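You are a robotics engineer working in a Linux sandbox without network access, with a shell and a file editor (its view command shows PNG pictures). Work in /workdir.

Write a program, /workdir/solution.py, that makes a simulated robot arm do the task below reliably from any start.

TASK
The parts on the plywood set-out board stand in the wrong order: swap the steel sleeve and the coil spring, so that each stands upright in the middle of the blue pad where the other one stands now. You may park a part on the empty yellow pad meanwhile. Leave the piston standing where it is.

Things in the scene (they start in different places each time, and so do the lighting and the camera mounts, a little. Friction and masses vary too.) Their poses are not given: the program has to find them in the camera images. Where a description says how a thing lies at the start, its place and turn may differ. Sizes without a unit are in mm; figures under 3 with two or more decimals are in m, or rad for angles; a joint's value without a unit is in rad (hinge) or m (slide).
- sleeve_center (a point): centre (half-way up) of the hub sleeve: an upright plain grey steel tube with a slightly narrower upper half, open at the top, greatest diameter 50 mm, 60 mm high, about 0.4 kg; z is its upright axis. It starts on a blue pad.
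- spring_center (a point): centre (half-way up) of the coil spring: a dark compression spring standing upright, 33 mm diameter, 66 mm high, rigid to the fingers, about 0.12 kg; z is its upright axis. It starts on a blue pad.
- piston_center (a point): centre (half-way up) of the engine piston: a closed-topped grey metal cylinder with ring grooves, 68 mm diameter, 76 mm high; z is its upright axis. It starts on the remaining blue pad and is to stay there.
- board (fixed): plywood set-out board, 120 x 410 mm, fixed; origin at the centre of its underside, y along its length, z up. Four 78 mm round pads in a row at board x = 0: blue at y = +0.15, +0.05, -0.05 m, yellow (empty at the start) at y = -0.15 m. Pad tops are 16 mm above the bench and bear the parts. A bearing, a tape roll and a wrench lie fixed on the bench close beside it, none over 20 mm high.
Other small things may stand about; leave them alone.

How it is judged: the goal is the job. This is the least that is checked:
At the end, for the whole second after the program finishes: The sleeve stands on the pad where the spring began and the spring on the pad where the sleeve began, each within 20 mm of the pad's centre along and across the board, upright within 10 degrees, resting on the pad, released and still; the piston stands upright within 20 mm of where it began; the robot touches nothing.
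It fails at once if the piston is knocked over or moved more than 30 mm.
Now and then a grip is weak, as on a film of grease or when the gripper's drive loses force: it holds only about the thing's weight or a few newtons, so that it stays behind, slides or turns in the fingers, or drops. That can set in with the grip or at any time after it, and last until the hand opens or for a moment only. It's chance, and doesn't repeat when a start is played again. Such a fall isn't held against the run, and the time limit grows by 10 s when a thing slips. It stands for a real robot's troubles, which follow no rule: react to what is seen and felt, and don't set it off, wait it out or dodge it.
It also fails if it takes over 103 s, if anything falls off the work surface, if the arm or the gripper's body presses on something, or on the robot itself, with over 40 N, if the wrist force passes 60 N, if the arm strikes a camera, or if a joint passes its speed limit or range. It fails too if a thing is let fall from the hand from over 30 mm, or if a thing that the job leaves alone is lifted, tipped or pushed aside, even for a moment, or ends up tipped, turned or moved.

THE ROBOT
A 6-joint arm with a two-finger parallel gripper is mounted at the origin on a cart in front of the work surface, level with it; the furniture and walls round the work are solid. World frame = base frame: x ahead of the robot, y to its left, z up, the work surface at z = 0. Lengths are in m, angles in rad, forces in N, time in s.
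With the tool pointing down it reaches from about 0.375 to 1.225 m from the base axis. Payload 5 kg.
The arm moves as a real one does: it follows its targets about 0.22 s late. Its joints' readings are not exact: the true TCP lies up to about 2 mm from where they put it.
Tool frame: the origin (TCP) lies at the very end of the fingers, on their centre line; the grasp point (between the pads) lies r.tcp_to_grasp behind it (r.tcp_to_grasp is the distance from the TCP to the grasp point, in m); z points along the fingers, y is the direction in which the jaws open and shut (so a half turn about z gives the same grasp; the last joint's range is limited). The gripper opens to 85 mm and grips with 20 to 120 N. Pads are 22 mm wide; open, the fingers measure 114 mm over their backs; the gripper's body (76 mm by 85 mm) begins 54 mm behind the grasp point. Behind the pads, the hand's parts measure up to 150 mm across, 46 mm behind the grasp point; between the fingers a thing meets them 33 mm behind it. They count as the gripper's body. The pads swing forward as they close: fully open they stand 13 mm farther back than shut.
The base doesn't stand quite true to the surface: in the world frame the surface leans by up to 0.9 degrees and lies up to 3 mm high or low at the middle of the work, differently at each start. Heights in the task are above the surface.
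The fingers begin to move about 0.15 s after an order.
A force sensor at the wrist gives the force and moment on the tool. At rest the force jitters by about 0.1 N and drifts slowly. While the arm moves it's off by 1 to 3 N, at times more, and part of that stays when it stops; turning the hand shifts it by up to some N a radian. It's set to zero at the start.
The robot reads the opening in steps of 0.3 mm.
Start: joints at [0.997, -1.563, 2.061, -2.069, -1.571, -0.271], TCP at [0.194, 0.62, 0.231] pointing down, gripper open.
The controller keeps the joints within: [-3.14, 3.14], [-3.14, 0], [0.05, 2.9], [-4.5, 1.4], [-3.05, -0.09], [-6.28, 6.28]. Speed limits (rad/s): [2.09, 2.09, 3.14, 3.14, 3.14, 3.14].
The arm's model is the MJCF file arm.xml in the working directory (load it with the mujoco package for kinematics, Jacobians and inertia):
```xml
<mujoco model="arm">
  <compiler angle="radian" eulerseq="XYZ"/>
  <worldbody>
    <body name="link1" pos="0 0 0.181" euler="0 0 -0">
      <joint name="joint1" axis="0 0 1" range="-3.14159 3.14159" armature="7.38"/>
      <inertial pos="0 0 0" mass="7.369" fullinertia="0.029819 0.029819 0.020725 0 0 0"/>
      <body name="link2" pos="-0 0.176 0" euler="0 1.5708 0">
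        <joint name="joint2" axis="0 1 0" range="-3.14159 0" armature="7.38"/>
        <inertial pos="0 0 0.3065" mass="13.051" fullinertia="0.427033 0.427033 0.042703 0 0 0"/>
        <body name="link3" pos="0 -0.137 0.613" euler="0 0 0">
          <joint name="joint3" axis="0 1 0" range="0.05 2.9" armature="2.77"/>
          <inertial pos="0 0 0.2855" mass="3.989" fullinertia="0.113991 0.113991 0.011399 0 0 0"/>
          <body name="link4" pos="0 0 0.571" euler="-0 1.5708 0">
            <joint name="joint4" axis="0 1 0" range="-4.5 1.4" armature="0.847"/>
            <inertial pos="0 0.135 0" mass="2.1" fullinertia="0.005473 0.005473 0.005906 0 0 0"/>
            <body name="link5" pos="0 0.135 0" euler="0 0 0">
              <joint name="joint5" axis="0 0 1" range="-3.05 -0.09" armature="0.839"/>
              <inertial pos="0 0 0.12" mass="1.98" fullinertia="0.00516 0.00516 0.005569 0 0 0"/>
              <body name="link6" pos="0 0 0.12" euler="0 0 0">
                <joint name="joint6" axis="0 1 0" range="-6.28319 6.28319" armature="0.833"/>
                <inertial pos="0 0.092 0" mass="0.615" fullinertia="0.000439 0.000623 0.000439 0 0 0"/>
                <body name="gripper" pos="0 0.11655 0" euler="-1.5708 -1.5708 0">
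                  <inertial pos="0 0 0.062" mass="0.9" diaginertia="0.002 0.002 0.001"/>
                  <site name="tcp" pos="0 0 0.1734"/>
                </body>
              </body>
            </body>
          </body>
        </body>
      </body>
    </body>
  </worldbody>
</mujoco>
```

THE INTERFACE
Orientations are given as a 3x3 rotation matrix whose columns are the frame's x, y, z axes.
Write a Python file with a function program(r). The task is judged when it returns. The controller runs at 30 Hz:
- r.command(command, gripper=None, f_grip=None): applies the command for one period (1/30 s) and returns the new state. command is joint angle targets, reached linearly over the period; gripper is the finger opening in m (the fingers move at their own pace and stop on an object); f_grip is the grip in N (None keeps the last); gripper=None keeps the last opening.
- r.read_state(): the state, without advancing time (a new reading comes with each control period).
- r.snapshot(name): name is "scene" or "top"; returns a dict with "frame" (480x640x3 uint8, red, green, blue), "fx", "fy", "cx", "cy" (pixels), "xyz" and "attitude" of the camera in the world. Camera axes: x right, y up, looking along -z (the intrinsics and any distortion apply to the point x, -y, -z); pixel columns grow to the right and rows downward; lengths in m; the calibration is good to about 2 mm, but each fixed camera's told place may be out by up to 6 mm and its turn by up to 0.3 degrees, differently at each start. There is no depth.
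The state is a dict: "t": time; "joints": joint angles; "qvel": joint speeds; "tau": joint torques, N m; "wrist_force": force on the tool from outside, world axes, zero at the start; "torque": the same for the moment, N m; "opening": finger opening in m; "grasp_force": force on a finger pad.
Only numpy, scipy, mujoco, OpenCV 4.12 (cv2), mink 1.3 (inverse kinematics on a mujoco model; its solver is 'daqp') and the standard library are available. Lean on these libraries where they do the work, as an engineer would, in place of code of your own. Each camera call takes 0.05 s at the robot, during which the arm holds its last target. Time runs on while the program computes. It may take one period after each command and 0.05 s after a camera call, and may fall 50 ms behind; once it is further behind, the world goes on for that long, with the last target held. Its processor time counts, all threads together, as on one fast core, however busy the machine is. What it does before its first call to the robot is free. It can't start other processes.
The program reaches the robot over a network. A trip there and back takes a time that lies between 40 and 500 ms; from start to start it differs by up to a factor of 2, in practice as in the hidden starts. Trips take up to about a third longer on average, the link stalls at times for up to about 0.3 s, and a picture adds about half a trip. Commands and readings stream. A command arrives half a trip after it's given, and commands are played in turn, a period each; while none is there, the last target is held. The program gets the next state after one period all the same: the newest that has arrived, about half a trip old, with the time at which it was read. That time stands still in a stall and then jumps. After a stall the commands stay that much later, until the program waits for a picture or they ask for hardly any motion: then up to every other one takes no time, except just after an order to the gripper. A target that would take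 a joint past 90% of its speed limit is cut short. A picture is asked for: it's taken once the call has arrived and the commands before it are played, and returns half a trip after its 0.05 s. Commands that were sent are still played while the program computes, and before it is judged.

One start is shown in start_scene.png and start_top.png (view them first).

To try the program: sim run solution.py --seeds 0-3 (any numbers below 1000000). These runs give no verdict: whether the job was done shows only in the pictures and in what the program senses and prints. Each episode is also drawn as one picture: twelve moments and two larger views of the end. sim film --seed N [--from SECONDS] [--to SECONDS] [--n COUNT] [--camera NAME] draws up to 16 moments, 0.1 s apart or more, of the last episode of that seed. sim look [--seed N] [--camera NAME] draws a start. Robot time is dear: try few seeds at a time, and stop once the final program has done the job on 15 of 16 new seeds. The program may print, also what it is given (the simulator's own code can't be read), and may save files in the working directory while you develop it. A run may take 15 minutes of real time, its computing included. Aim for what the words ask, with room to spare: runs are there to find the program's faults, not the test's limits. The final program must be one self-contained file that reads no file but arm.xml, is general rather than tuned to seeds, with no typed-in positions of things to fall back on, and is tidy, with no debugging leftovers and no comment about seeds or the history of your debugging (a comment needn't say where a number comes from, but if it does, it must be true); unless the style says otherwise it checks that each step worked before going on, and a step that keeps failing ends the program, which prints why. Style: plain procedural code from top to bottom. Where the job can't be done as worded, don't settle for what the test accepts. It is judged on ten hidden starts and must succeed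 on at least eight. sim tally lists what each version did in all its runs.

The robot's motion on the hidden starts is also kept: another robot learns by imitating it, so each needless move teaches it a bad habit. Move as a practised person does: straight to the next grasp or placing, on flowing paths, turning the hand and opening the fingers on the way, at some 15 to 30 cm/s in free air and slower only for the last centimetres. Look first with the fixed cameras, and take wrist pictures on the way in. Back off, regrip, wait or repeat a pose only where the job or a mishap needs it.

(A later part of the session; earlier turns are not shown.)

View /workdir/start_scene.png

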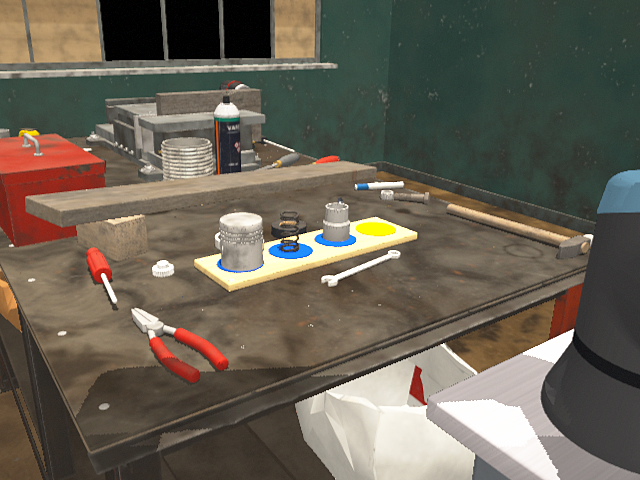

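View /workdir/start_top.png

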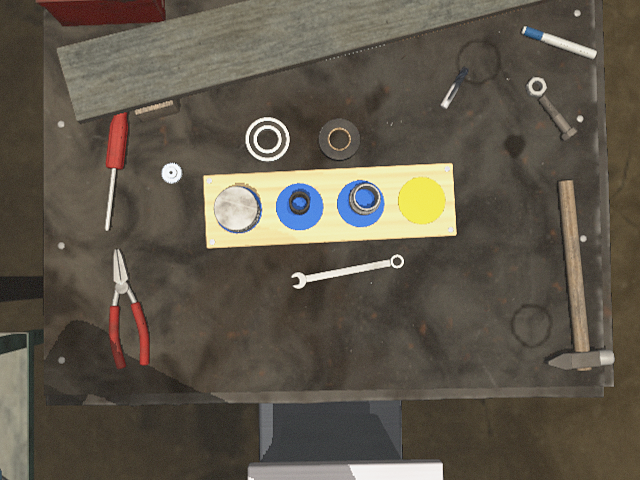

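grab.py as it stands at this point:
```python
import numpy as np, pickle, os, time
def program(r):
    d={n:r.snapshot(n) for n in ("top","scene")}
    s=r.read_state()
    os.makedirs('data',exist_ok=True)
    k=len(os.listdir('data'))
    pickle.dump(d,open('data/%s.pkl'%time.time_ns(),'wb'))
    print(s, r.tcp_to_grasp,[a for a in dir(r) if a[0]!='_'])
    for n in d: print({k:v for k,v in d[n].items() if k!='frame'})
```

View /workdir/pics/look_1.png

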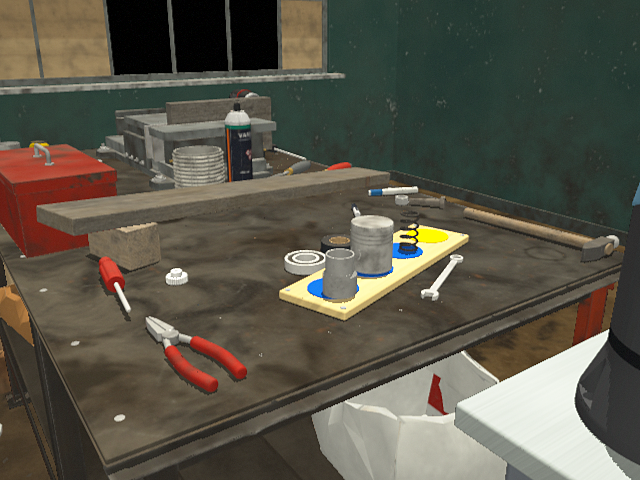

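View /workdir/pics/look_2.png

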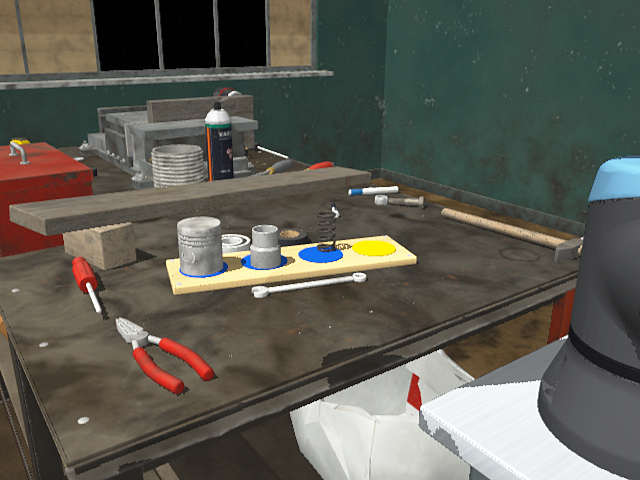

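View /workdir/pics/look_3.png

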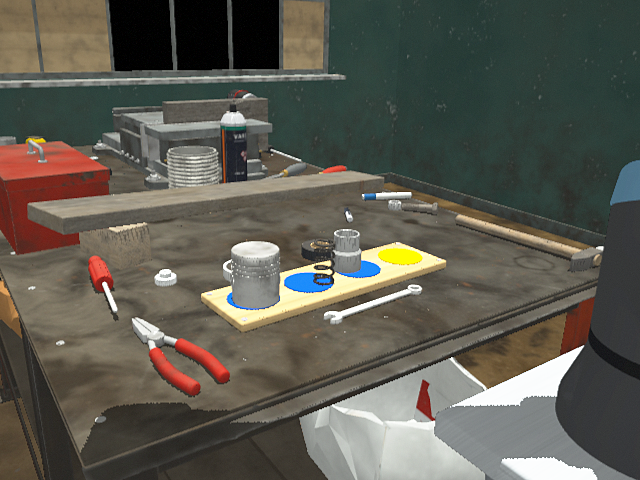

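```bash
cd /workdir; sed -i '/print/d' grab.py; for s in $(seq 2 15); do sim run grab.py --seeds $s >/dev/null; done; cd data; i=0; for f in $(ls); do mv $f s$i.pkl; i=$((i+1)); done; ls; cd ..
cat > mont.py <<'E'
import pickle,cv2,numpy as np
for cam in ('top','scene'):
    T=[]
    for i in range(16):
        d=pickle.load(open(f'data/s{i}.pkl','rb'))[cam]; f=d['frame'].astype(int)
        m=(f[...,2]-f[...,0]>110)&(f[...,0]<50)
        ys,xs=np.nonzero(m); x,y=int(np.median(xs))+15,int(np.median(ys))-(10 if cam=='scene' else 0)
        c=cv2.getRectSubPix(d['frame'],(260,130),(x+.5,y+.5)); T.append(cv2.resize(c,None,fx=2,fy=2,interpolation=cv2.INTER_CUBIC))
    cv2.imwrite(f'pics/m_{cam}.png',np.vstack([np.hstack(T[i:i+4]) for i in range(0,16,4)])[...,::-1])
E
python mont.py
```

View /workdir/pics/m_top.png

View /workdir/pics/m_scene.png

```text
s0.pkl
s1.pkl
s10.pkl
s11.pkl
s12.pkl
s13.pkl
s14.pkl
s15.pkl
s2.pkl
s3.pkl
s4.pkl
s5.pkl
s6.pkl
s7.pkl
s8.pkl
s9.pkl
numpy/_core/fromnumeric.py:3860: RuntimeWarning: Mean of empty slice.
  return _methods._mean(a, axis=axis, dtype=dtype,
numpy/_core/_methods.py:144: RuntimeWarning: invalid value encountered in scalar divide
  ret = ret.dtype.type(ret / rcount)
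Traceback (most recent call last):
  File "/workdir/mont.py", line 7, in <module>
    ys,xs=np.nonzero(m); x,y=int(np.median(xs))+15,int(np.median(ys))-(10 if cam=='scene' else 0)
                             ~~~^^^^^^^^^^^^^^^
ValueError: cannot convert float NaN to integer
```

```text
The path /workdir/pics/m_top.png does not exist. Please provide a valid path.
```

```text
The path /workdir/pics/m_scene.png does not exist. Please provide a valid path.
```

```bash
cd /workdir; sed -i 's/>110)&(f\[...,0\]<50)/>100)\&(f[...,0]<90)/' mont.py; python mont.py
```

View /workdir/pics/m_top.png

View /workdir/pics/m_scene.png

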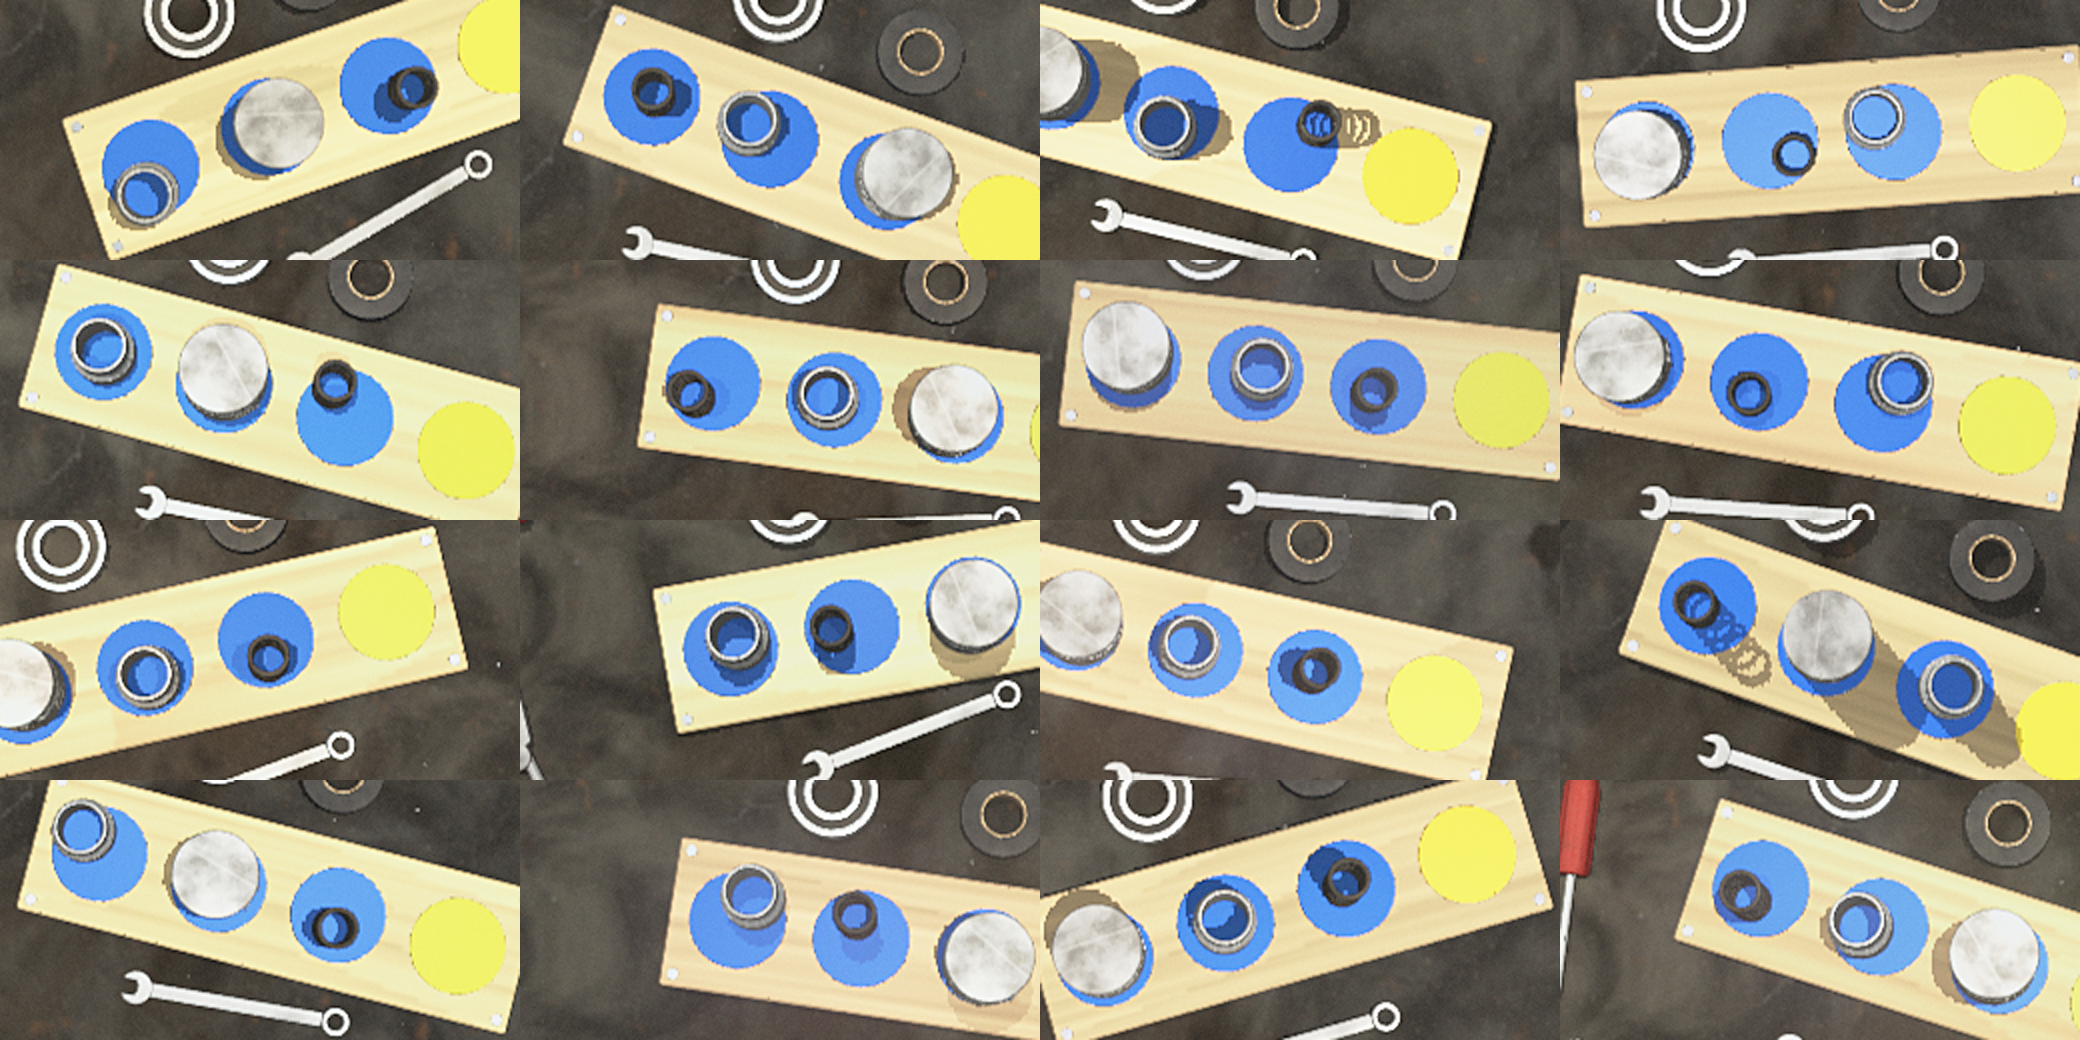

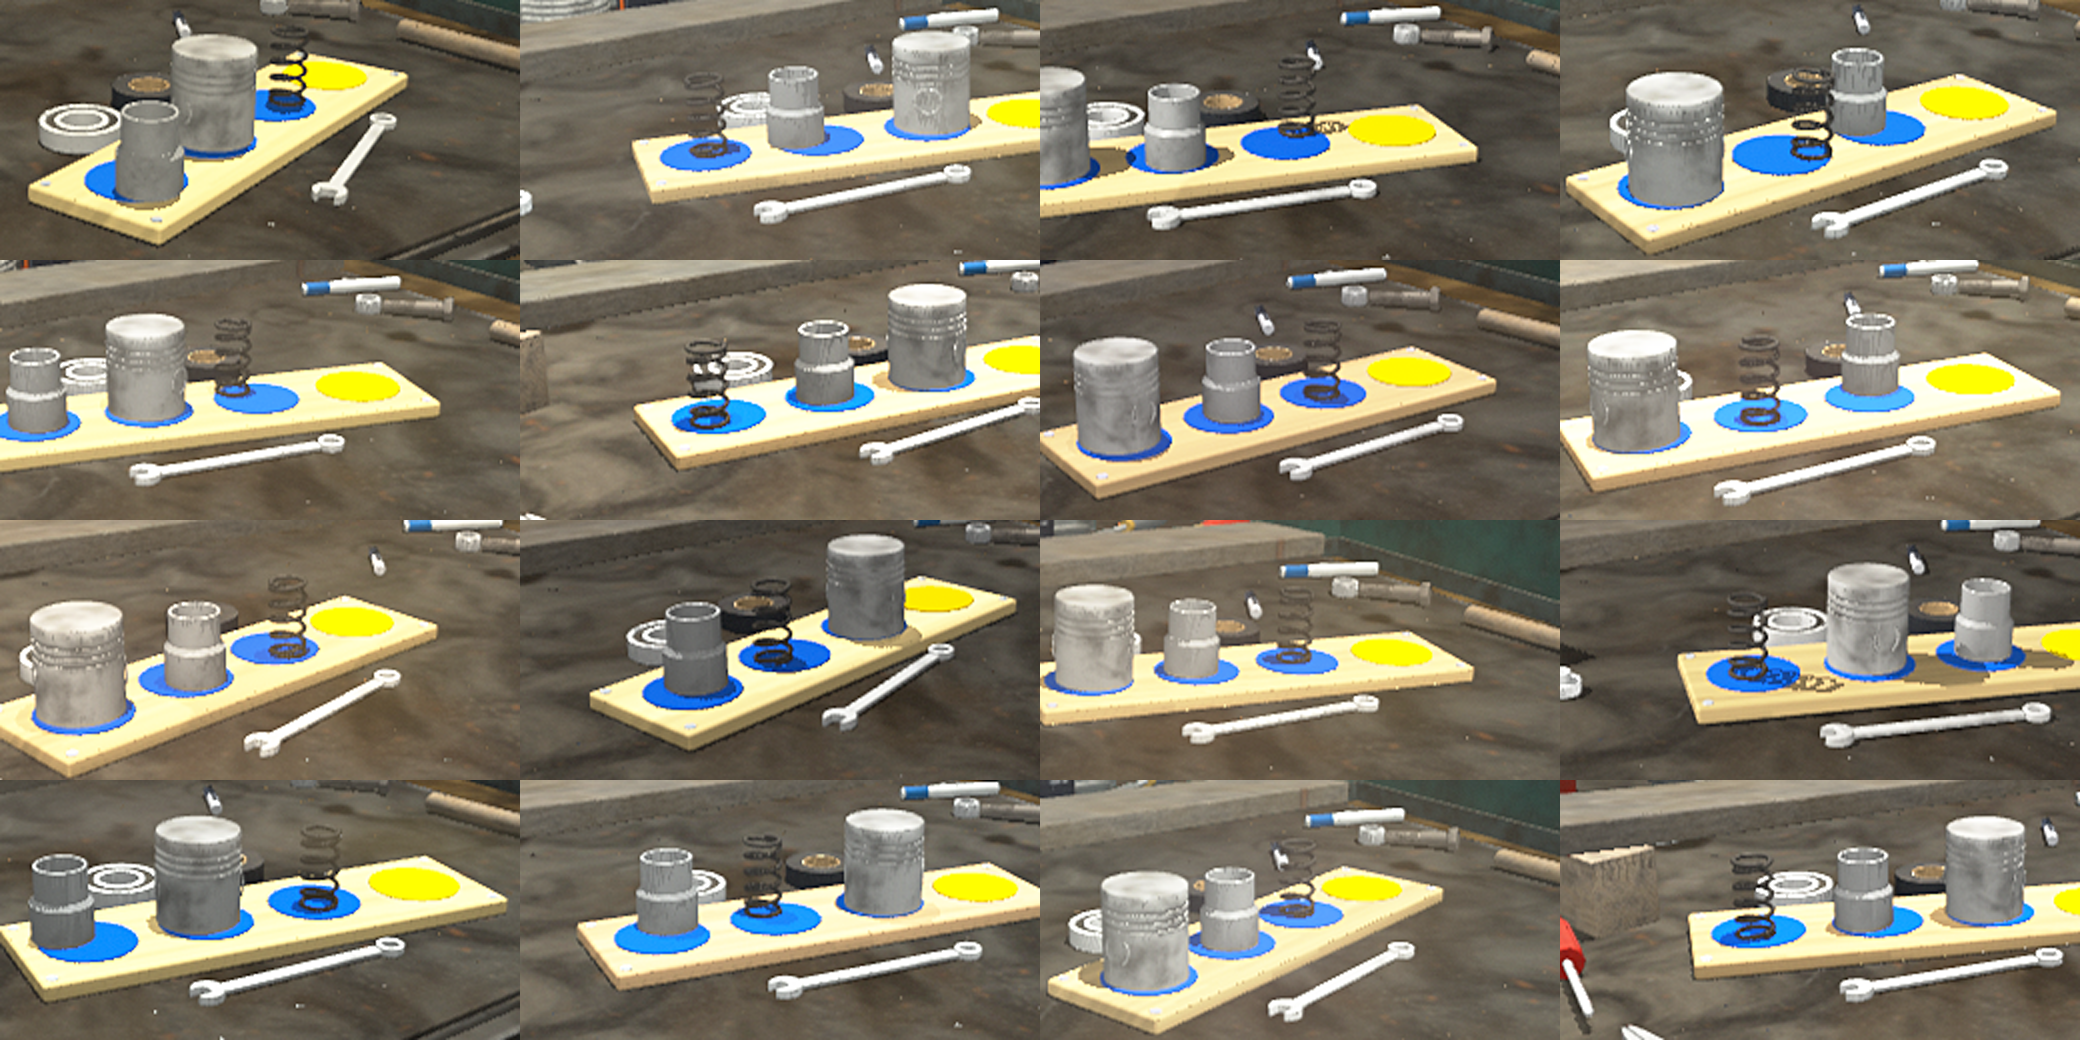

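```bash
cd /workdir; cat > t1.py <<'E'
import pickle,cv2,numpy as np
def masks(frame):
    f=frame.astype(np.float32); R,G,B=f[...,0],f[...,1],f[...,2]; mx=f.max(2)+1
    blue=((B-R)/mx>0.33)&(B-R>30)
    warm=(np.minimum(R,G)-B)/mx
    yellow=(warm>0.42)&(G>0.9*R)&(G>130)
    wood=((R-B)/mx>0.13)&(R>95)&~yellow
    return blue,yellow,wood
for cam in ('top','scene'):
    T=[]
    for i in range(16):
        d=pickle.load(open(f'data/s{i}.pkl','rb'))[cam]; f=d['frame']
        b,y,w=masks(f)
        ys,xs=np.nonzero(y); x,yy=int(np.median(xs)),int(np.median(ys))
        print(cam,i,np.median(f[b],0),np.median(f[y],0),np.median(f[w&(cv2.dilate(y.astype('u1'),np.ones((11,11)))>0)],0))
        o=(f*0.4).astype('u1'); o[b]=(0,0,255);o[y]=(255,255,0);o[w]=(200,120,60)
        c=cv2.getRectSubPix(o,(260,160),(x-95+.5,yy+.5)); T.append(cv2.resize(c,None,fx=2,fy=2,interpolation=0))
    cv2.imwrite(f'pics/m_{cam}.png',np.vstack([np.hstack(T[i:i+4]) for i in range(0,16,4)])[...,::-1])
f=pickle.load(open('data/s7.pkl','rb'))
cv2.imwrite('pics/z.png',np.vstack([cv2.resize(f[c]['frame'][170:300,190:450],None,fx=6,fy=6,interpolation=0) for c in f])[...,::-1])
E
python t1.py
```

View /workdir/pics/m_top.png

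View /workdir/pics/m_scene.png

View /workdir/pics/z.png

```text
top 0 [ 75. 141. 234.] [246. 245. 103.] [244. 234. 177.]
top 1 [ 73. 135. 234.] [246. 242.  98.] [241. 228. 179.]
top 2 [ 78. 138. 237.] [247. 241.  95.] [246.  238.  190.5]
top 3 [115. 173. 243.] [247. 245. 131.] [237. 219. 168.]
top 4 [ 86. 161. 242.] [239. 241.  98.] [239. 237. 186.]
top 5 [ 84. 150. 241.] [236. 239. 112.] [236. 230. 177.]
top 6 [ 96. 145. 232.] [231. 232. 107.] [231. 215. 168.]
top 7 [ 78. 142. 240.] [239. 240. 104.] [239. 227. 180.]
top 8 [ 85. 149. 237.] [241. 243. 113.] [240. 235. 182.]
top 9 [ 86. 145. 235.] [239. 237.  97.] [239. 240. 194.]
top 10 [106. 168. 244.] [247. 247. 129.] [243. 229. 182.]
top 11 [ 63. 123. 226.] [247. 244.  96.] [234. 217. 163.]
top 12 [100. 166. 242.] [242. 242. 108.] [241. 235. 185.]
top 13 [ 99. 154. 239.] [247. 245. 127.] [241. 223. 176.]
top 14 [ 83. 151. 242.] [247. 243. 108.] [239. 224. 174.]
top 15 [107. 169. 239.] [239. 240. 136.] [239. 239. 162.]
scene 0 [ 25.  110.  161.5] [255. 252.   0.] [254. 248. 173.]
scene 1 [ 88. 133. 161.] [255. 254.   0.] [255. 252. 202.]
scene 2 [106. 156. 223.] [254. 244.   0.] [253. 242. 178.]
scene 3 [ 46. 117. 181.] [255. 253.   0.] [254. 248. 188.]
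scene 4 [ 71. 130. 210.] [255. 254.   0.] [255. 252. 191.]
scene 5 [ 41. 108. 214.] [255. 255.   0.] [248. 217. 148.]
scene 6 [ 59. 115. 174.] [255. 251.   0.] [251. 231. 170.]
scene 7 [ 84. 141. 170.] [255. 255.   0.] [178.5 125.   98.5]
scene 8 [ 73. 116. 148.] [255. 255.   0.] [255. 250. 183.]
scene 9 [ 75. 113. 154.] [253. 237.   0.] [254. 248. 188.]
scene 10 [ 91. 138. 168.] [255. 255.   0.] [255. 247. 187.]
scene 11 [ 74.5 132.  230. ] [254. 249.   0.] [243. 221. 151.]
scene 12 [ 68. 117. 192.] [255. 255.   0.] [255. 254. 203.]
scene 13 [ 87.  136.5 176. ] [255. 254.   0.] [255. 250. 203.]
scene 14 [ 80. 125. 194.] [255. 253.   0.] [253. 242. 183.]
scene 15 [ 71. 122. 156.] [255. 255.   0.] [255. 251. 196.]
```

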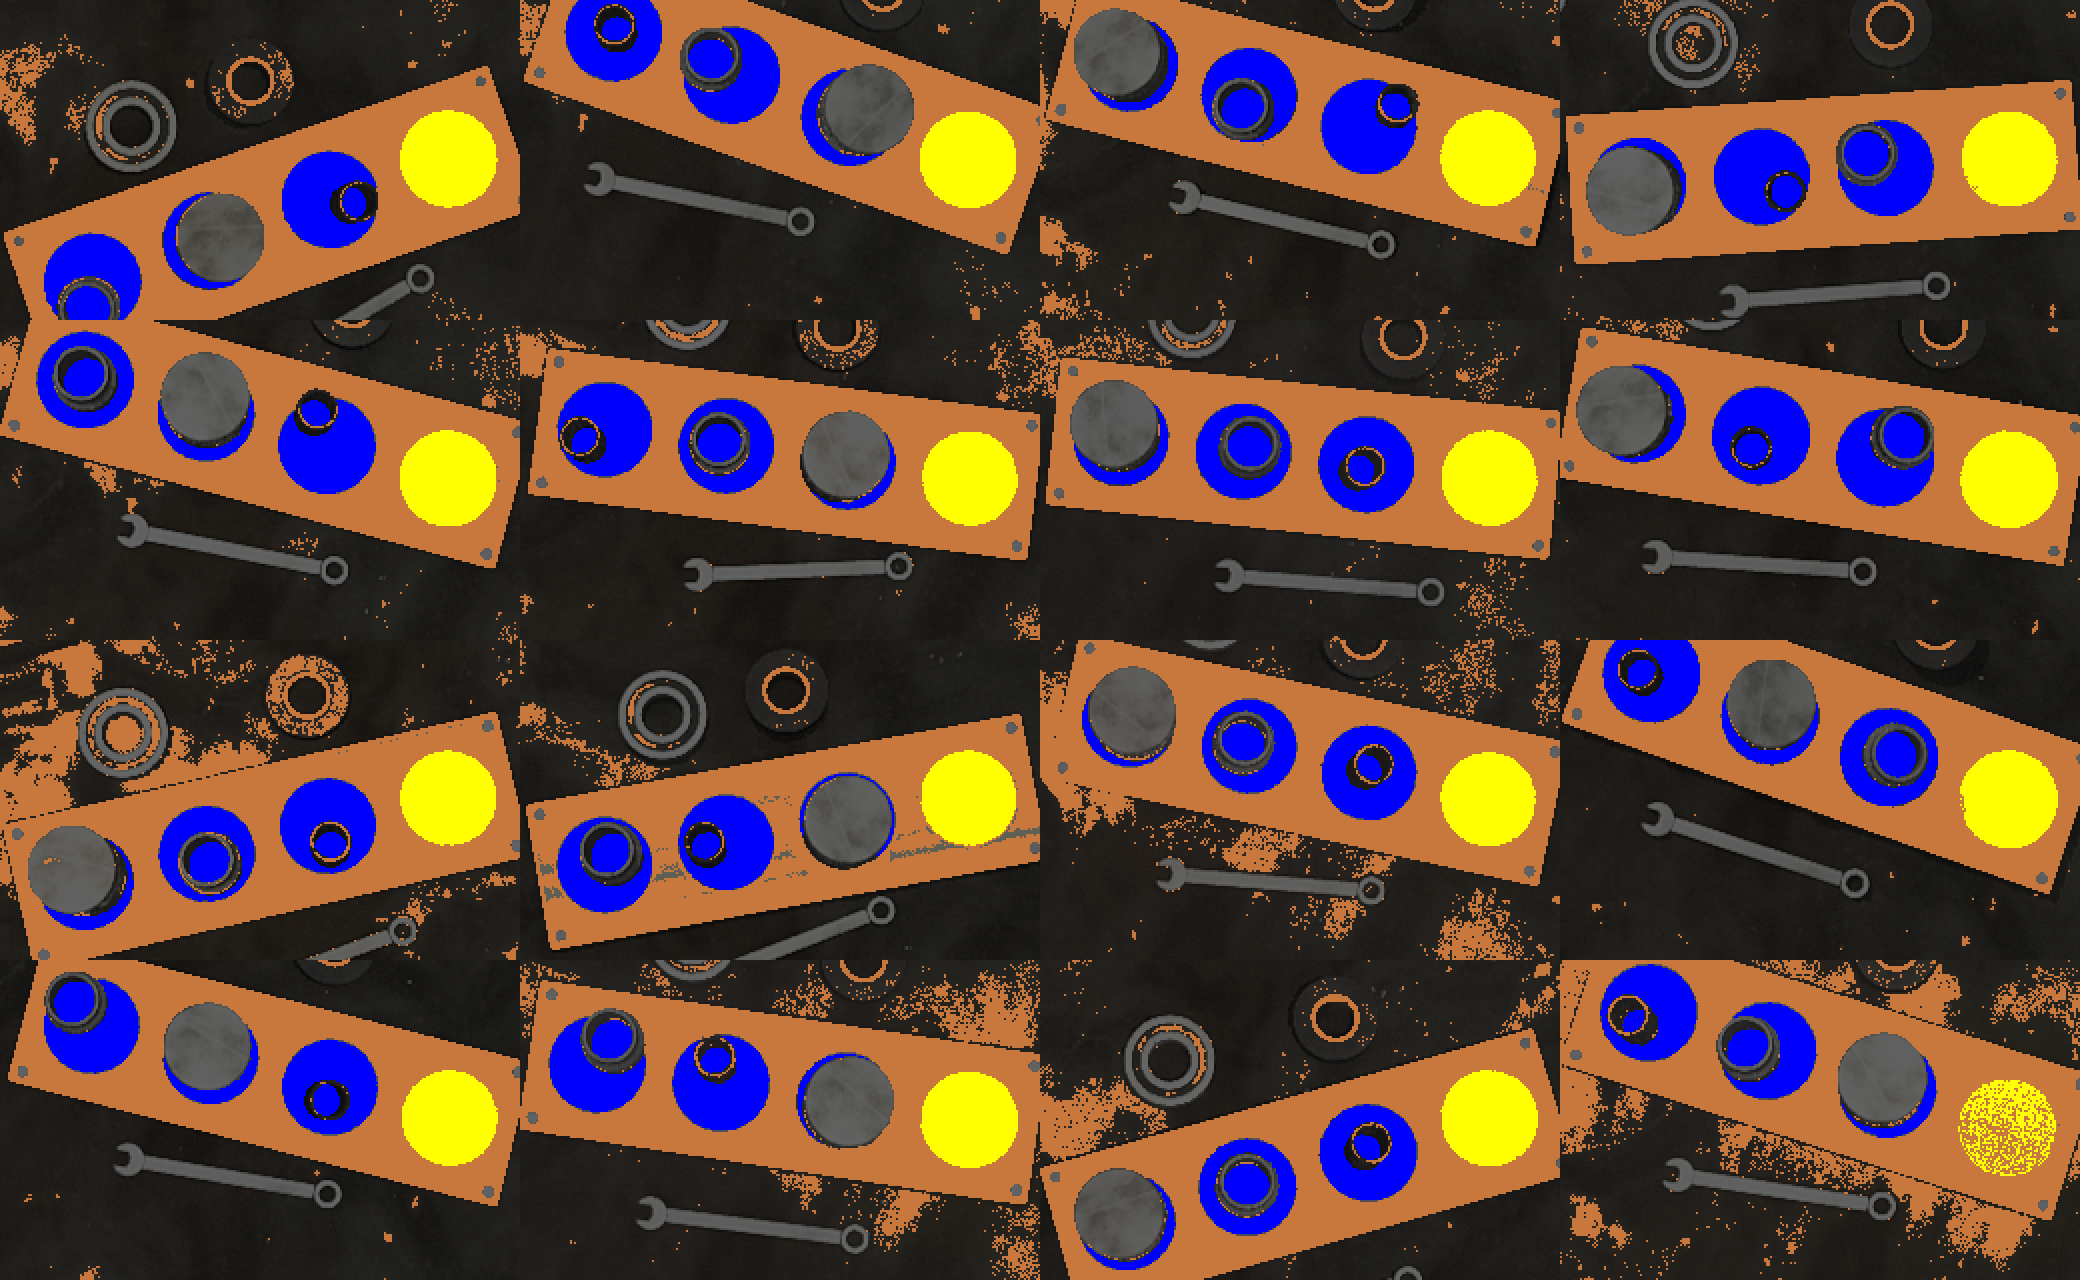

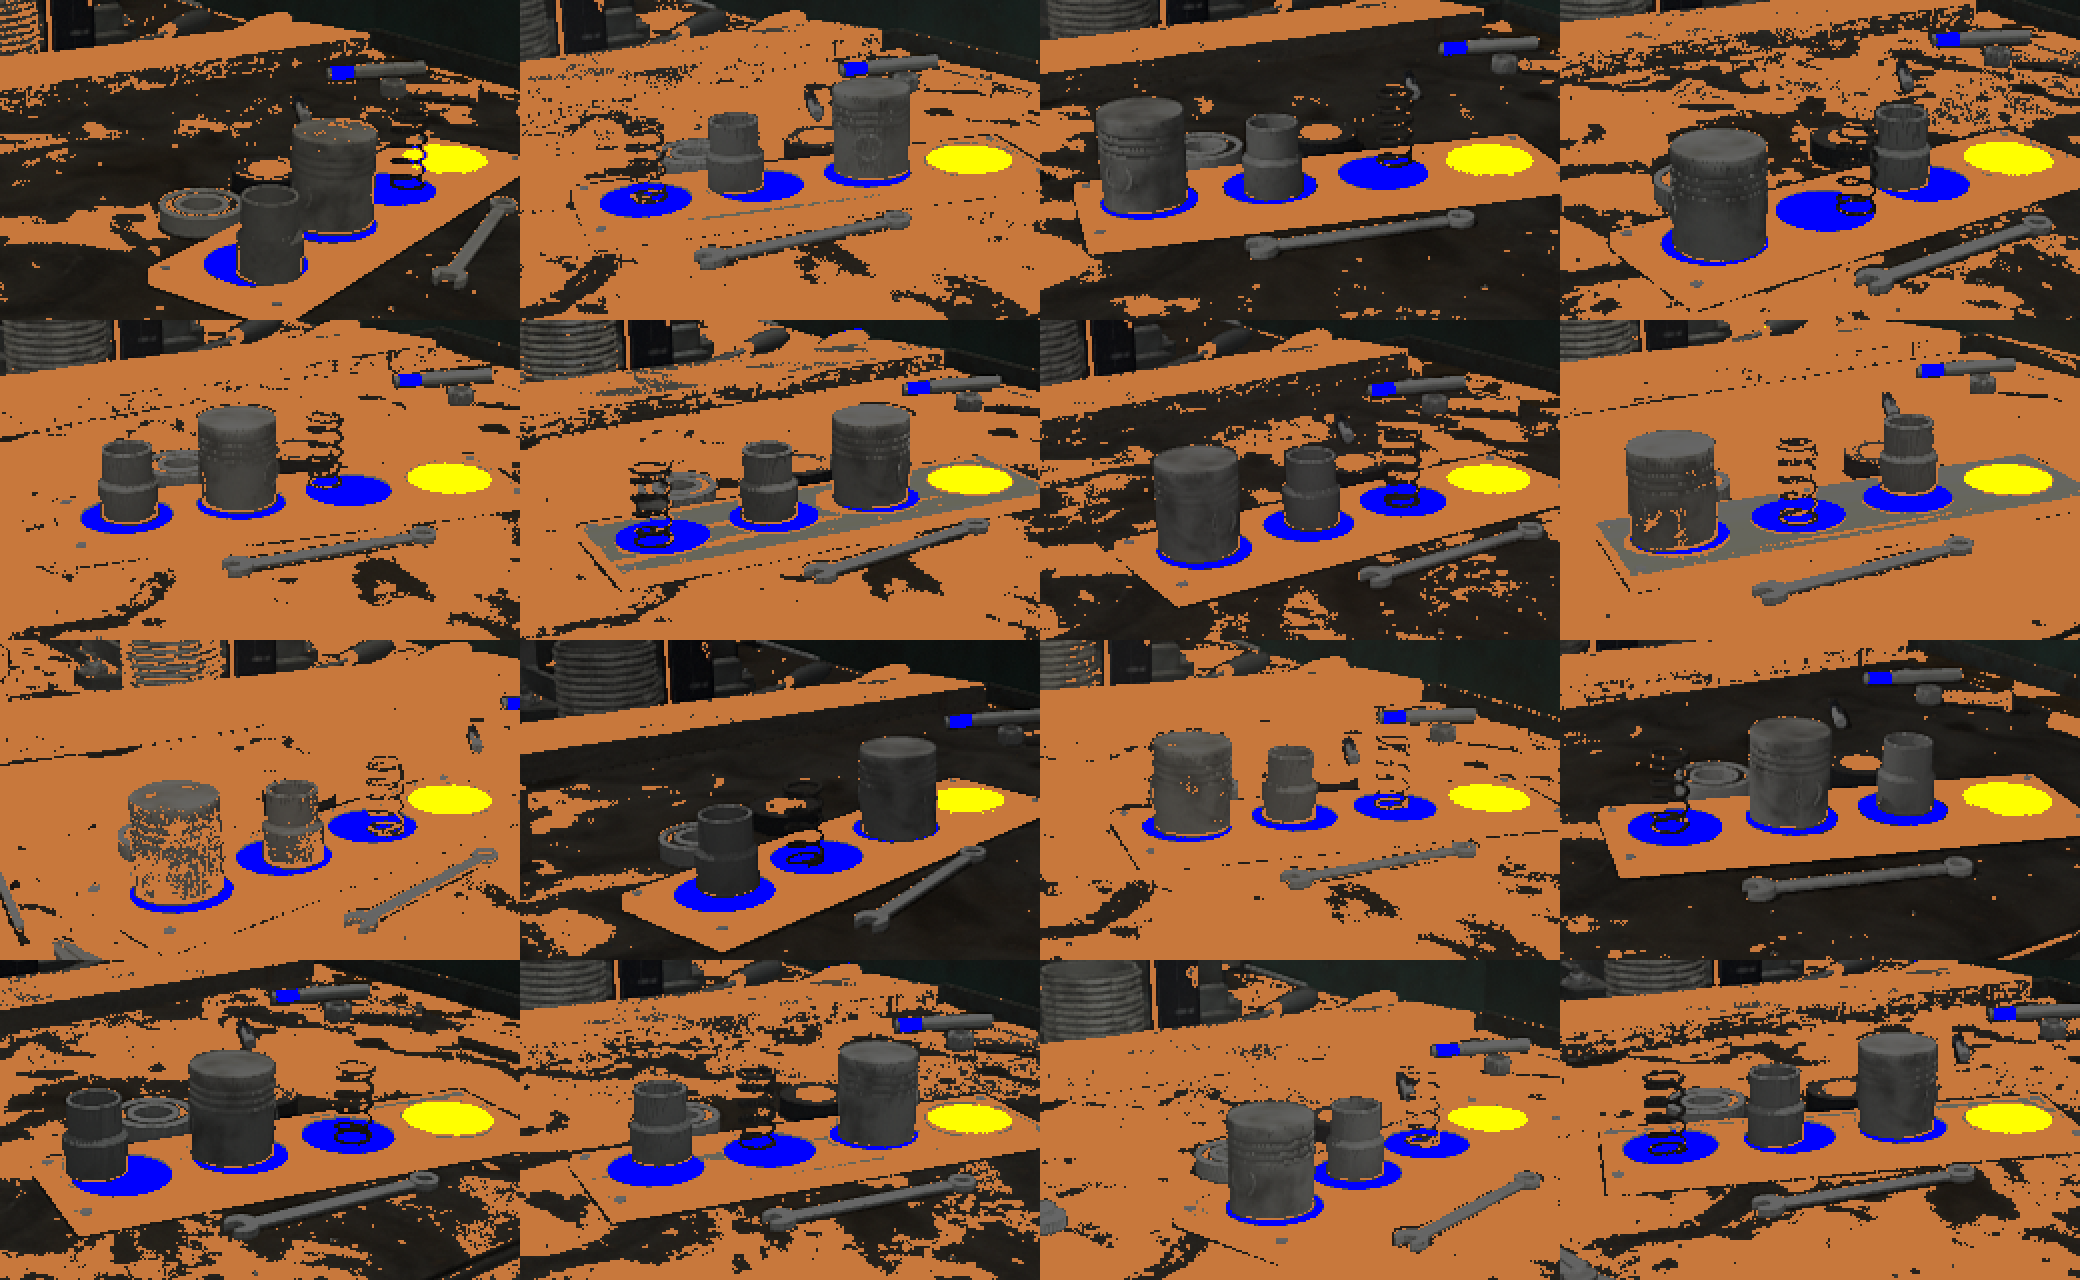

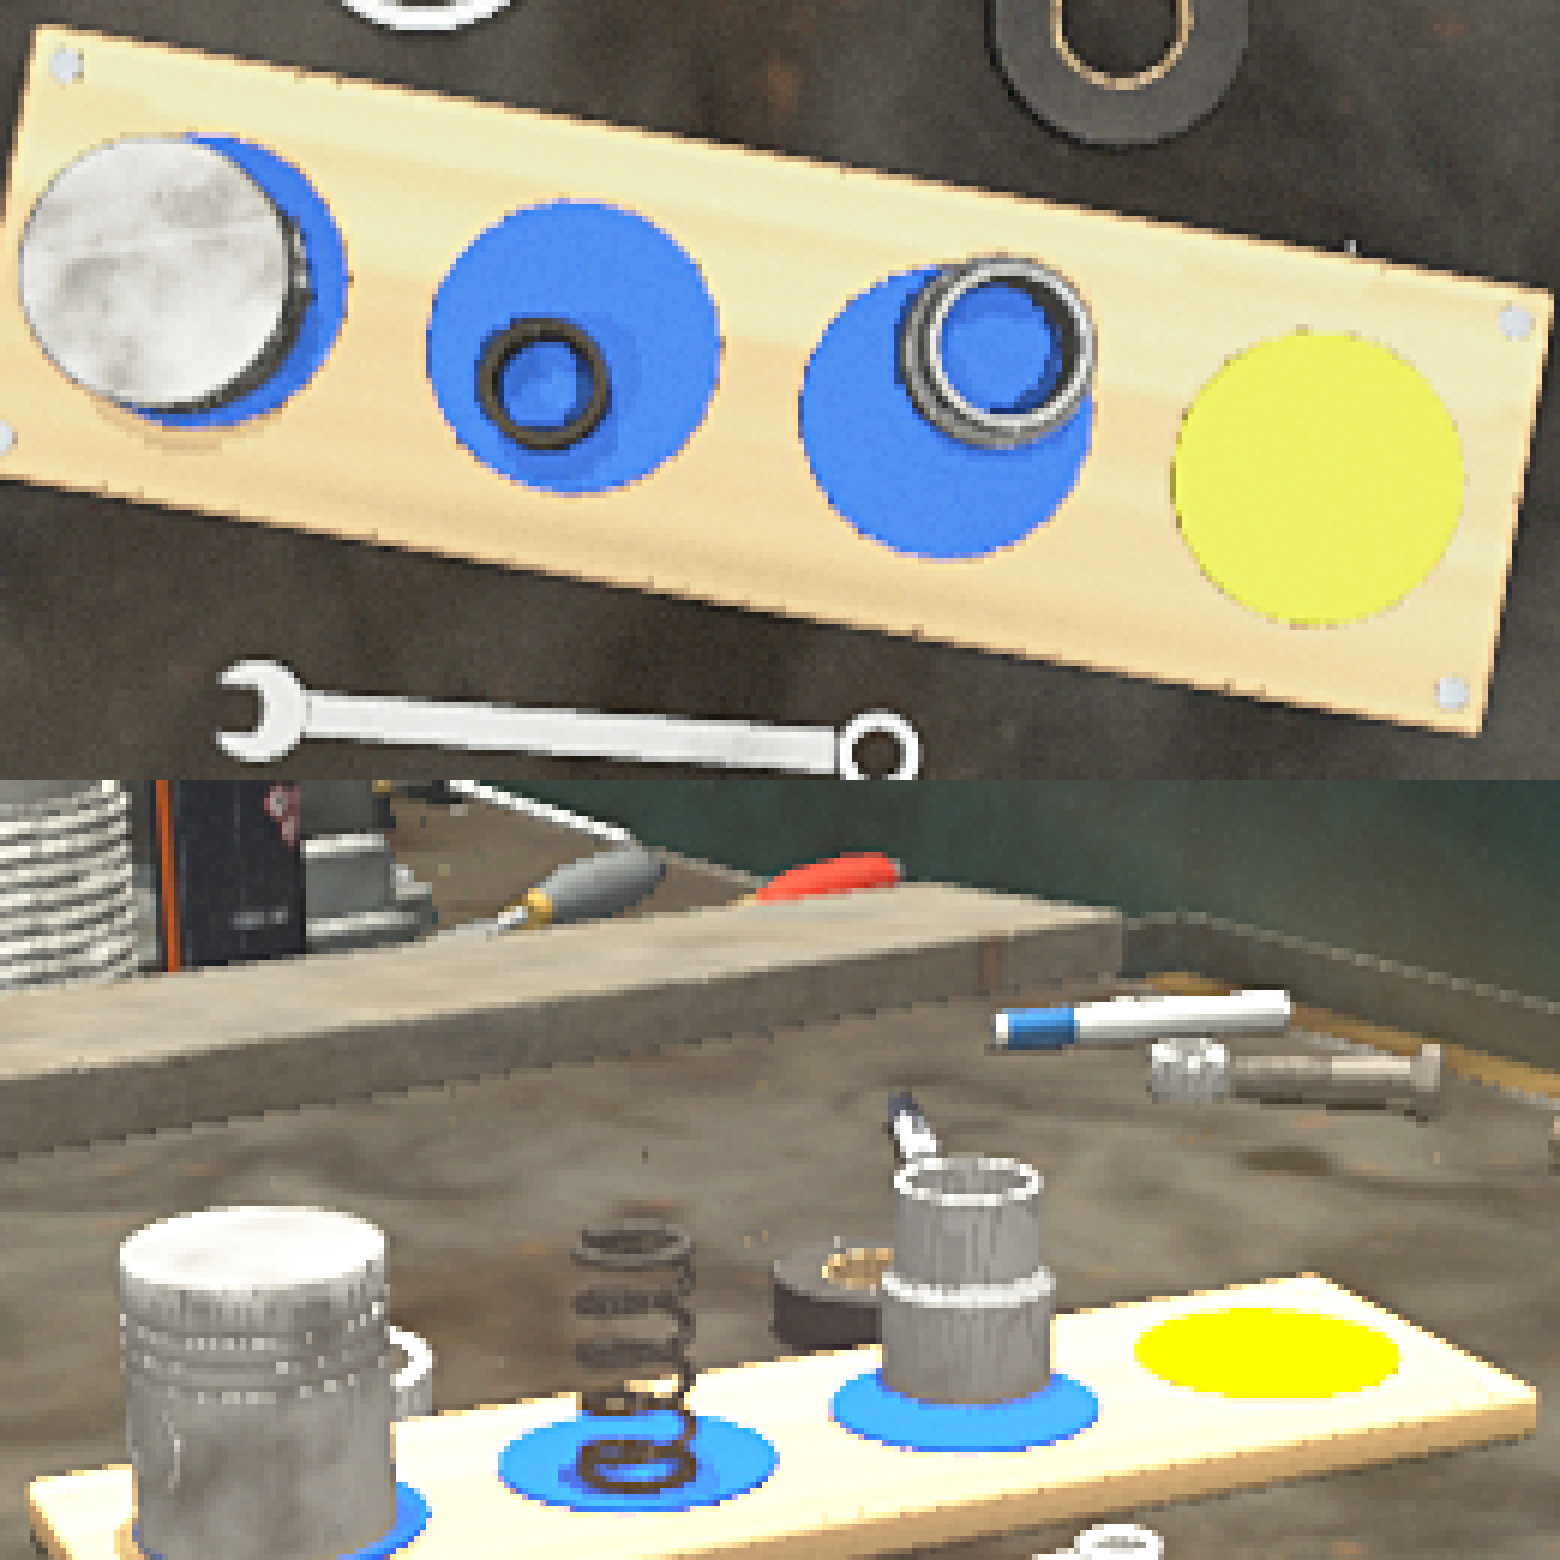

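```bash
cd /workdir; cat > vis.py <<'E'
import itertools

import cv2
import mink
import mujoco
import numpy as np
from scipy import ndimage
from scipy.optimize import least_squares, minimize
from scipy.spatial.transform import Rotation, Slerp

DT = 1 / 30
UP = np.array([0.0, 0.0, 1.0])

# Board frame: origin at the centre of the underside, y along the board, z up.
PAD_RADIUS = 0.039
PAD_TOP = 0.016
PADS = np.array([[0.0, y, PAD_TOP] for y in (0.15, 0.05, -0.05, -0.15)])
YELLOW = 3

# "tiers" are the stacked cylinders (radius, from z, to z) that make up the outline.
PARTS = {
    "sleeve": dict(height=0.060, radius=0.025, bore=0.0175, tiers=[(0.025, 0, 0.03), (0.0215, 0.03, 0.06)]),
    "spring": dict(height=0.066, radius=0.0165, bore=0.012, tiers=[(0.0165, 0, 0.066)]),
    "piston": dict(height=0.076, radius=0.034, bore=0.0, tiers=[(0.034, 0, 0.076)]),
}


class StepFailed(Exception):
    """A step did not work and the program cannot go on."""


def project(shot, points):
    """Pixel (column, row) of each point."""
    p = (points - shot["xyz"]) @ shot["attitude"]
    return np.stack([shot["cx"] - shot["fx"] * p[..., 0] / p[..., 2],
                     shot["cy"] + shot["fy"] * p[..., 1] / p[..., 2]], axis=-1)


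def back_project(shot, pixel, z):
    """The point at height z that is seen at the pixel."""
    ray = shot["attitude"] @ [(pixel[0] - shot["cx"]) / shot["fx"], (shot["cy"] - pixel[1]) / shot["fy"], -1]
    return shot["xyz"] + ray * (z - shot["xyz"][2]) / ray[2]


def sample(image, pixels):
    return ndimage.map_coordinates(image, [pixels[..., 1], pixels[..., 0]], order=1, mode="nearest")


def circle(radius, count=48):
    angle = np.linspace(0, 2 * np.pi, count, endpoint=False)
    return radius * np.stack([np.cos(angle), np.sin(angle), 0 * angle], axis=-1)


def pad_colour(shot, pad):
    """How strongly each pixel shows the pad's colour, whatever its brightness."""
    red, green, blue = cv2.split(shot["frame"].astype(np.float32))
    excess = np.minimum(red, green) - blue if pad == YELLOW else blue - red
    return excess / (np.maximum(red, blue) + 20)


def guess_board(top):
    """Rough x, y and heading of the board, from the two best visible blue pads and the yellow one."""
    blue = (pad_colour(top, 0) > 0.28).astype(np.uint8)
    yellow = cv2.blur(pad_colour(top, YELLOW) * top["frame"][..., 1] / 255, (21, 21))
    contours, _ = cv2.findContours(blue, cv2.RETR_EXTERNAL, cv2.CHAIN_APPROX_NONE)
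    centres = []
    for contour in contours:
        pixel, radius = cv2.minEnclosingCircle(contour)
        if abs(radius * top["xyz"][2] / top["fx"] - PAD_RADIUS) < 0.005:
            centres.append(back_project(top, pixel, PAD_TOP))
    rim = PADS[:YELLOW, None] + circle(PAD_RADIUS - 0.003)
    best_score, best = 0.0, None
    for a, b in itertools.permutations(centres, 2):
        for i, j in itertools.combinations(range(YELLOW), 2):
            if abs(np.linalg.norm(a - b) - np.linalg.norm(PADS[i] - PADS[j])) > 0.012:
                continue
            heading = np.arctan2(b[0] - a[0], a[1] - b[1])
            turn = Rotation.from_rotvec(heading * UP).as_matrix()
            origin = a - turn @ PADS[i]
            score = (sample(blue, project(top, origin + rim @ turn.T)).mean()
                     * sample(yellow, project(top, origin + PADS[YELLOW:] @ turn.T))[0])
            if score > best_score:
                best_score, best = score, (origin[0], origin[1], heading)
    if best_score < 0.08:
        raise StepFailed("the board's pads are not to be seen in the top picture")
    return best


def camera_on_board(shot, board, error):
    """The camera's pose in the board frame; board and error are each a shift and a rotation vector."""
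    to_board = Rotation.from_rotvec(board[3:]).inv()
    return dict(shot, xyz=to_board.apply(shot["xyz"] + error[:3] - board[:3]),
                attitude=(to_board * Rotation.from_rotvec(error[3:])).as_matrix() @ shot["attitude"])


def pad_edges(shot, colours, shift, reach):
    """Points of the pads' rims, the pixels at which they are seen, and the rims' normals there."""
    steps = np.arange(-reach, reach + 0.01, 0.25)
    found = []
    for centre, colour in zip(PADS, colours):
        points = centre + circle(PAD_RADIUS)
        pixels = project(shot, points) + shift
        along = np.roll(pixels, -1, 0) - np.roll(pixels, 1, 0)
        normals = along[:, ::-1] * [-1, 1] / np.linalg.norm(along, axis=1, keepdims=True)
        line = pixels[:, None] + steps[:, None] * normals[:, None]
        fall = sample(colour, line - 0.75 * normals[:, None]) - sample(colour, line + 0.75 * normals[:, None])
        peak = fall.argmax(axis=1)
        seen = (fall.max(axis=1) > 0.45 * np.percentile(fall.max(axis=1), 90)) & (peak > 0) & (peak < len(steps) - 1)
        found.append((points[seen], (pixels + steps[peak, None] * normals)[seen], normals[seen]))
    return [np.concatenate(column) for column in zip(*found)]


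def coarse_shift(shot, colours):
    """The shift in pixels that lays the modelled pads best over their colours."""
    shifts = np.array(list(itertools.product(range(-18, 19), repeat=2)), float)
    score = 0
    for centre, colour in zip(PADS, colours):
        inside = project(shot, centre + circle(PAD_RADIUS - 0.003, 24)) + shifts[:, None]
        outside = project(shot, centre + circle(PAD_RADIUS + 0.005, 24)) + shifts[:, None]
        score = score + (sample(colour, inside) - sample(colour, outside)).sum(axis=1)
    return shifts[score.argmax()]


def survey_misfit(x, shots, edges):
    """Rim errors in both pictures and the departures from the told set-up, in standard deviations."""
    misfit = [x[2:5] / [0.002, 0.008, 0.008], x[6:] / np.tile(np.repeat([0.003, 0.0025], 3), 2)]
    for shot, error, (points, pixels, normals) in zip(shots, x[6:].reshape(2, 6), edges):
        miss = ((project(camera_on_board(shot, x[:6], error), points) - pixels) * normals).sum(axis=1)
        misfit.append(np.sign(miss) * np.sqrt(np.log1p((miss / 0.6) ** 2)))
    return np.concatenate(misfit)


def survey(shots):
    """Fit the board's pose and both cameras' mounting errors to the pads' rims in the top and scene pictures."""
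    x = np.zeros(18)
    x[[0, 1, 5]] = guess_board(shots[0])
    colours = [[np.maximum(pad_colour(shot, 0), -0.15)] * 3 + [pad_colour(shot, YELLOW)] for shot in shots]
    for reach in (4, 2):
        edges = []
        for shot, colour, error in zip(shots, colours, x[6:].reshape(2, 6)):
            view = camera_on_board(shot, x[:6], error)
            edges.append(pad_edges(view, colour, coarse_shift(view, colour) if reach == 4 else 0, reach))
        fit = least_squares(survey_misfit, x, args=(shots, edges), x_scale=0.003, ftol=1e-4)
        x = fit.x
    return x, [camera_on_board(shot, x[:6], error) for shot, error in zip(shots, x[6:].reshape(2, 6))], fit, edges
E
cat > t2.py <<'E'
from vis import *
import pickle,time
np.set_printoptions(precision=1,suppress=True,linewidth=200)
for i in range(16):
    d=pickle.load(open(f'data/s{i}.pkl','rb')); t=time.process_time()
    x,v,fit,e=survey([d['top'],d['scene']])
    g=np.array(guess_board(d['top']))
    print(i,x[:3]*1e3,np.degrees(x[3:6]),(x[:2]-g[:2])*1e3,'|',x[6:9]*1e3,x[9:12]*1e3,x[12:15]*1e3,x[15:]*1e3,len(e[0][0]),len(e[1][0]),'%.2f %.2fs'%(np.median(abs(fit.fun[15:])),time.process_time()-t))
print(np.sqrt(np.diag(np.linalg.inv(fit.jac.T@fit.jac)))*1e3)
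E
OMP_NUM_THREADS=1 python t2.py
```

```text
0 [487.9 -33.   -2.5] [ 0.1  0.2 18. ] [ 6.4 -6.8] | [ 2.8 -2.9  3.2] [-2.7 -2.6  0.7] [-2.8  2.9  2.5] [-0.8 -0.9 -0.3] 164 113 0.38 0.06s
1 [554.4 -29.2  -0.4] [  0.4   0.1 -19.7] [-2.2 -3.2] | [-1.5 -1.5  0. ] [-0.8  0.7 -1.7] [1.5 1.5 0.8] [-1.3 -0.2  2.9] 167 156 0.39 0.07s
2 [558.9  58.4  -1.4] [  0.6  -0.2 -16.5] [-3.   1.3] | [-1.5  0.5 -0.8] [ 0.5  1.1 -0.9] [ 1.5 -0.5  4. ] [-2.4 -1.6  1.2] 165 158 0.39 0.06s
3 [487.1  51.   -1.4] [-0.2 -0.9  3.3] [2.9 5. ] | [1.2 1.4 0.8] [ 1.6 -1.2 -0.8] [-1.2 -1.4  2.4] [-1.3  0.6 -0.2] 159 146 0.35 0.07s
4 [591.1  30.5  -1.2] [ -0.5   0.4 -17.1] [ 5.8 -0.7] | [ 1.7 -0.5  3.9] [-0.3 -2.5  0.1] [-1.7  0.5 -1.2] [ 1.   1.  -0.4] 168 162 0.39 0.07s
5 [570.6  27.3  -2.6] [ 0.3  0.  -8.9] [ 9.5 -0.1] | [ 2.8 -0.7  4.9] [ 0.1 -3.6 -1.2] [-2.8  0.7  1. ] [-1.4  0.7  0.5] 166 154 0.35 0.07s
6 [543.5 -21.6   1. ] [-0.   0.2 -5.1] [4.  2.9] | [ 1.5  1.  -0.6] [ 1.5 -1.8 -1.5] [-1.5 -1.  -1.6] [0.  1.2 0.5] 173 162 0.36 0.06s
7 [517.   36.9  -1.1] [  0.6  -0.  -11. ] [-1.8  1.3] | [-1.2  0.1  0.8] [ 0.3  0.8 -1.9] [ 1.2 -0.1  1.6] [-1.8 -0.7  2.3] 168 155 0.38 0.07s
8 [568.9 113.5  -0.4] [-0.3 -0.  11.3] [5.3 0.1] | [ 1.9 -0.1  1.1] [ 0.2 -2.4 -0.7] [-1.9  0.1 -0.2] [0.4 1.2 0. ] 172 156 0.39 0.07s
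9 [569.3  40.2  -2.1] [-0.3  0.1 10.9] [-0.6 -2.5] | [-0.8 -1.4  2.5] [-0.7  0.2 -1.6] [0.8 1.4 2.2] [-0.7 -1.3  2.6] 178 139 0.37 0.06s
10 [577.7 -39.9  -1.2] [  0.2   0.2 -14.3] [ 1.9 -1.7] | [ 0.1 -0.8  3.5] [-0.4 -0.8 -0.9] [-0.1  0.8 -0.9] [-0.4  0.8  1.2] 167 160 0.38 0.06s
11 [498.1  -1.   -2.6] [ -0.5  -0.4 -18.9] [4.8 0.3] | [ 1.5 -0.   3.2] [ 0.2 -2.  -0.5] [-1.5  0.   2.6] [-0.5  0.1 -0. ] 173 160 0.38 0.06s
12 [472.2  -8.7  -0.6] [ -0.5  -0.5 -13.1] [ 0.5 -3.2] | [-0.3 -1.6  1.5] [-1.5  0.1  0.1] [ 0.3  1.6 -0.2] [1.2 1.  0.7] 167 157 0.34 0.07s
13 [561.2  20.3  -0.2] [-0.   0.3 -9.8] [-2.6 -1.5] | [-1.3 -0.8  0.9] [-0.2  0.8 -1.8] [ 1.3  0.8 -0.5] [-0.1 -0.2  2.7] 159 162 0.39 0.06s
14 [566.  -14.8  -0.7] [-0.3 -0.5 14.5] [ 2.9 -1.1] | [ 1.  -1.1  0.6] [-0.3 -1.2 -0.5] [-1.   1.1  1.1] [-0.4  0.7  0.7] 173 160 0.36 0.06s
15 [577.   75.4  -2. ] [  0.6  -0.2 -18.3] [ 0.7 -4.1] | [-0.6 -2.5  1.3] [-0.9 -0.4 -2. ] [0.6 2.5 3.2] [-2.8 -0.7  3.4] 164 150 0.38 0.06s
[2.9 2.8 1.6 2.8 4.1 2.6 2.6 2.6 1.8 2.  2.  2.4 2.6 2.6 2.1 2.2 2.1 2.2]
```

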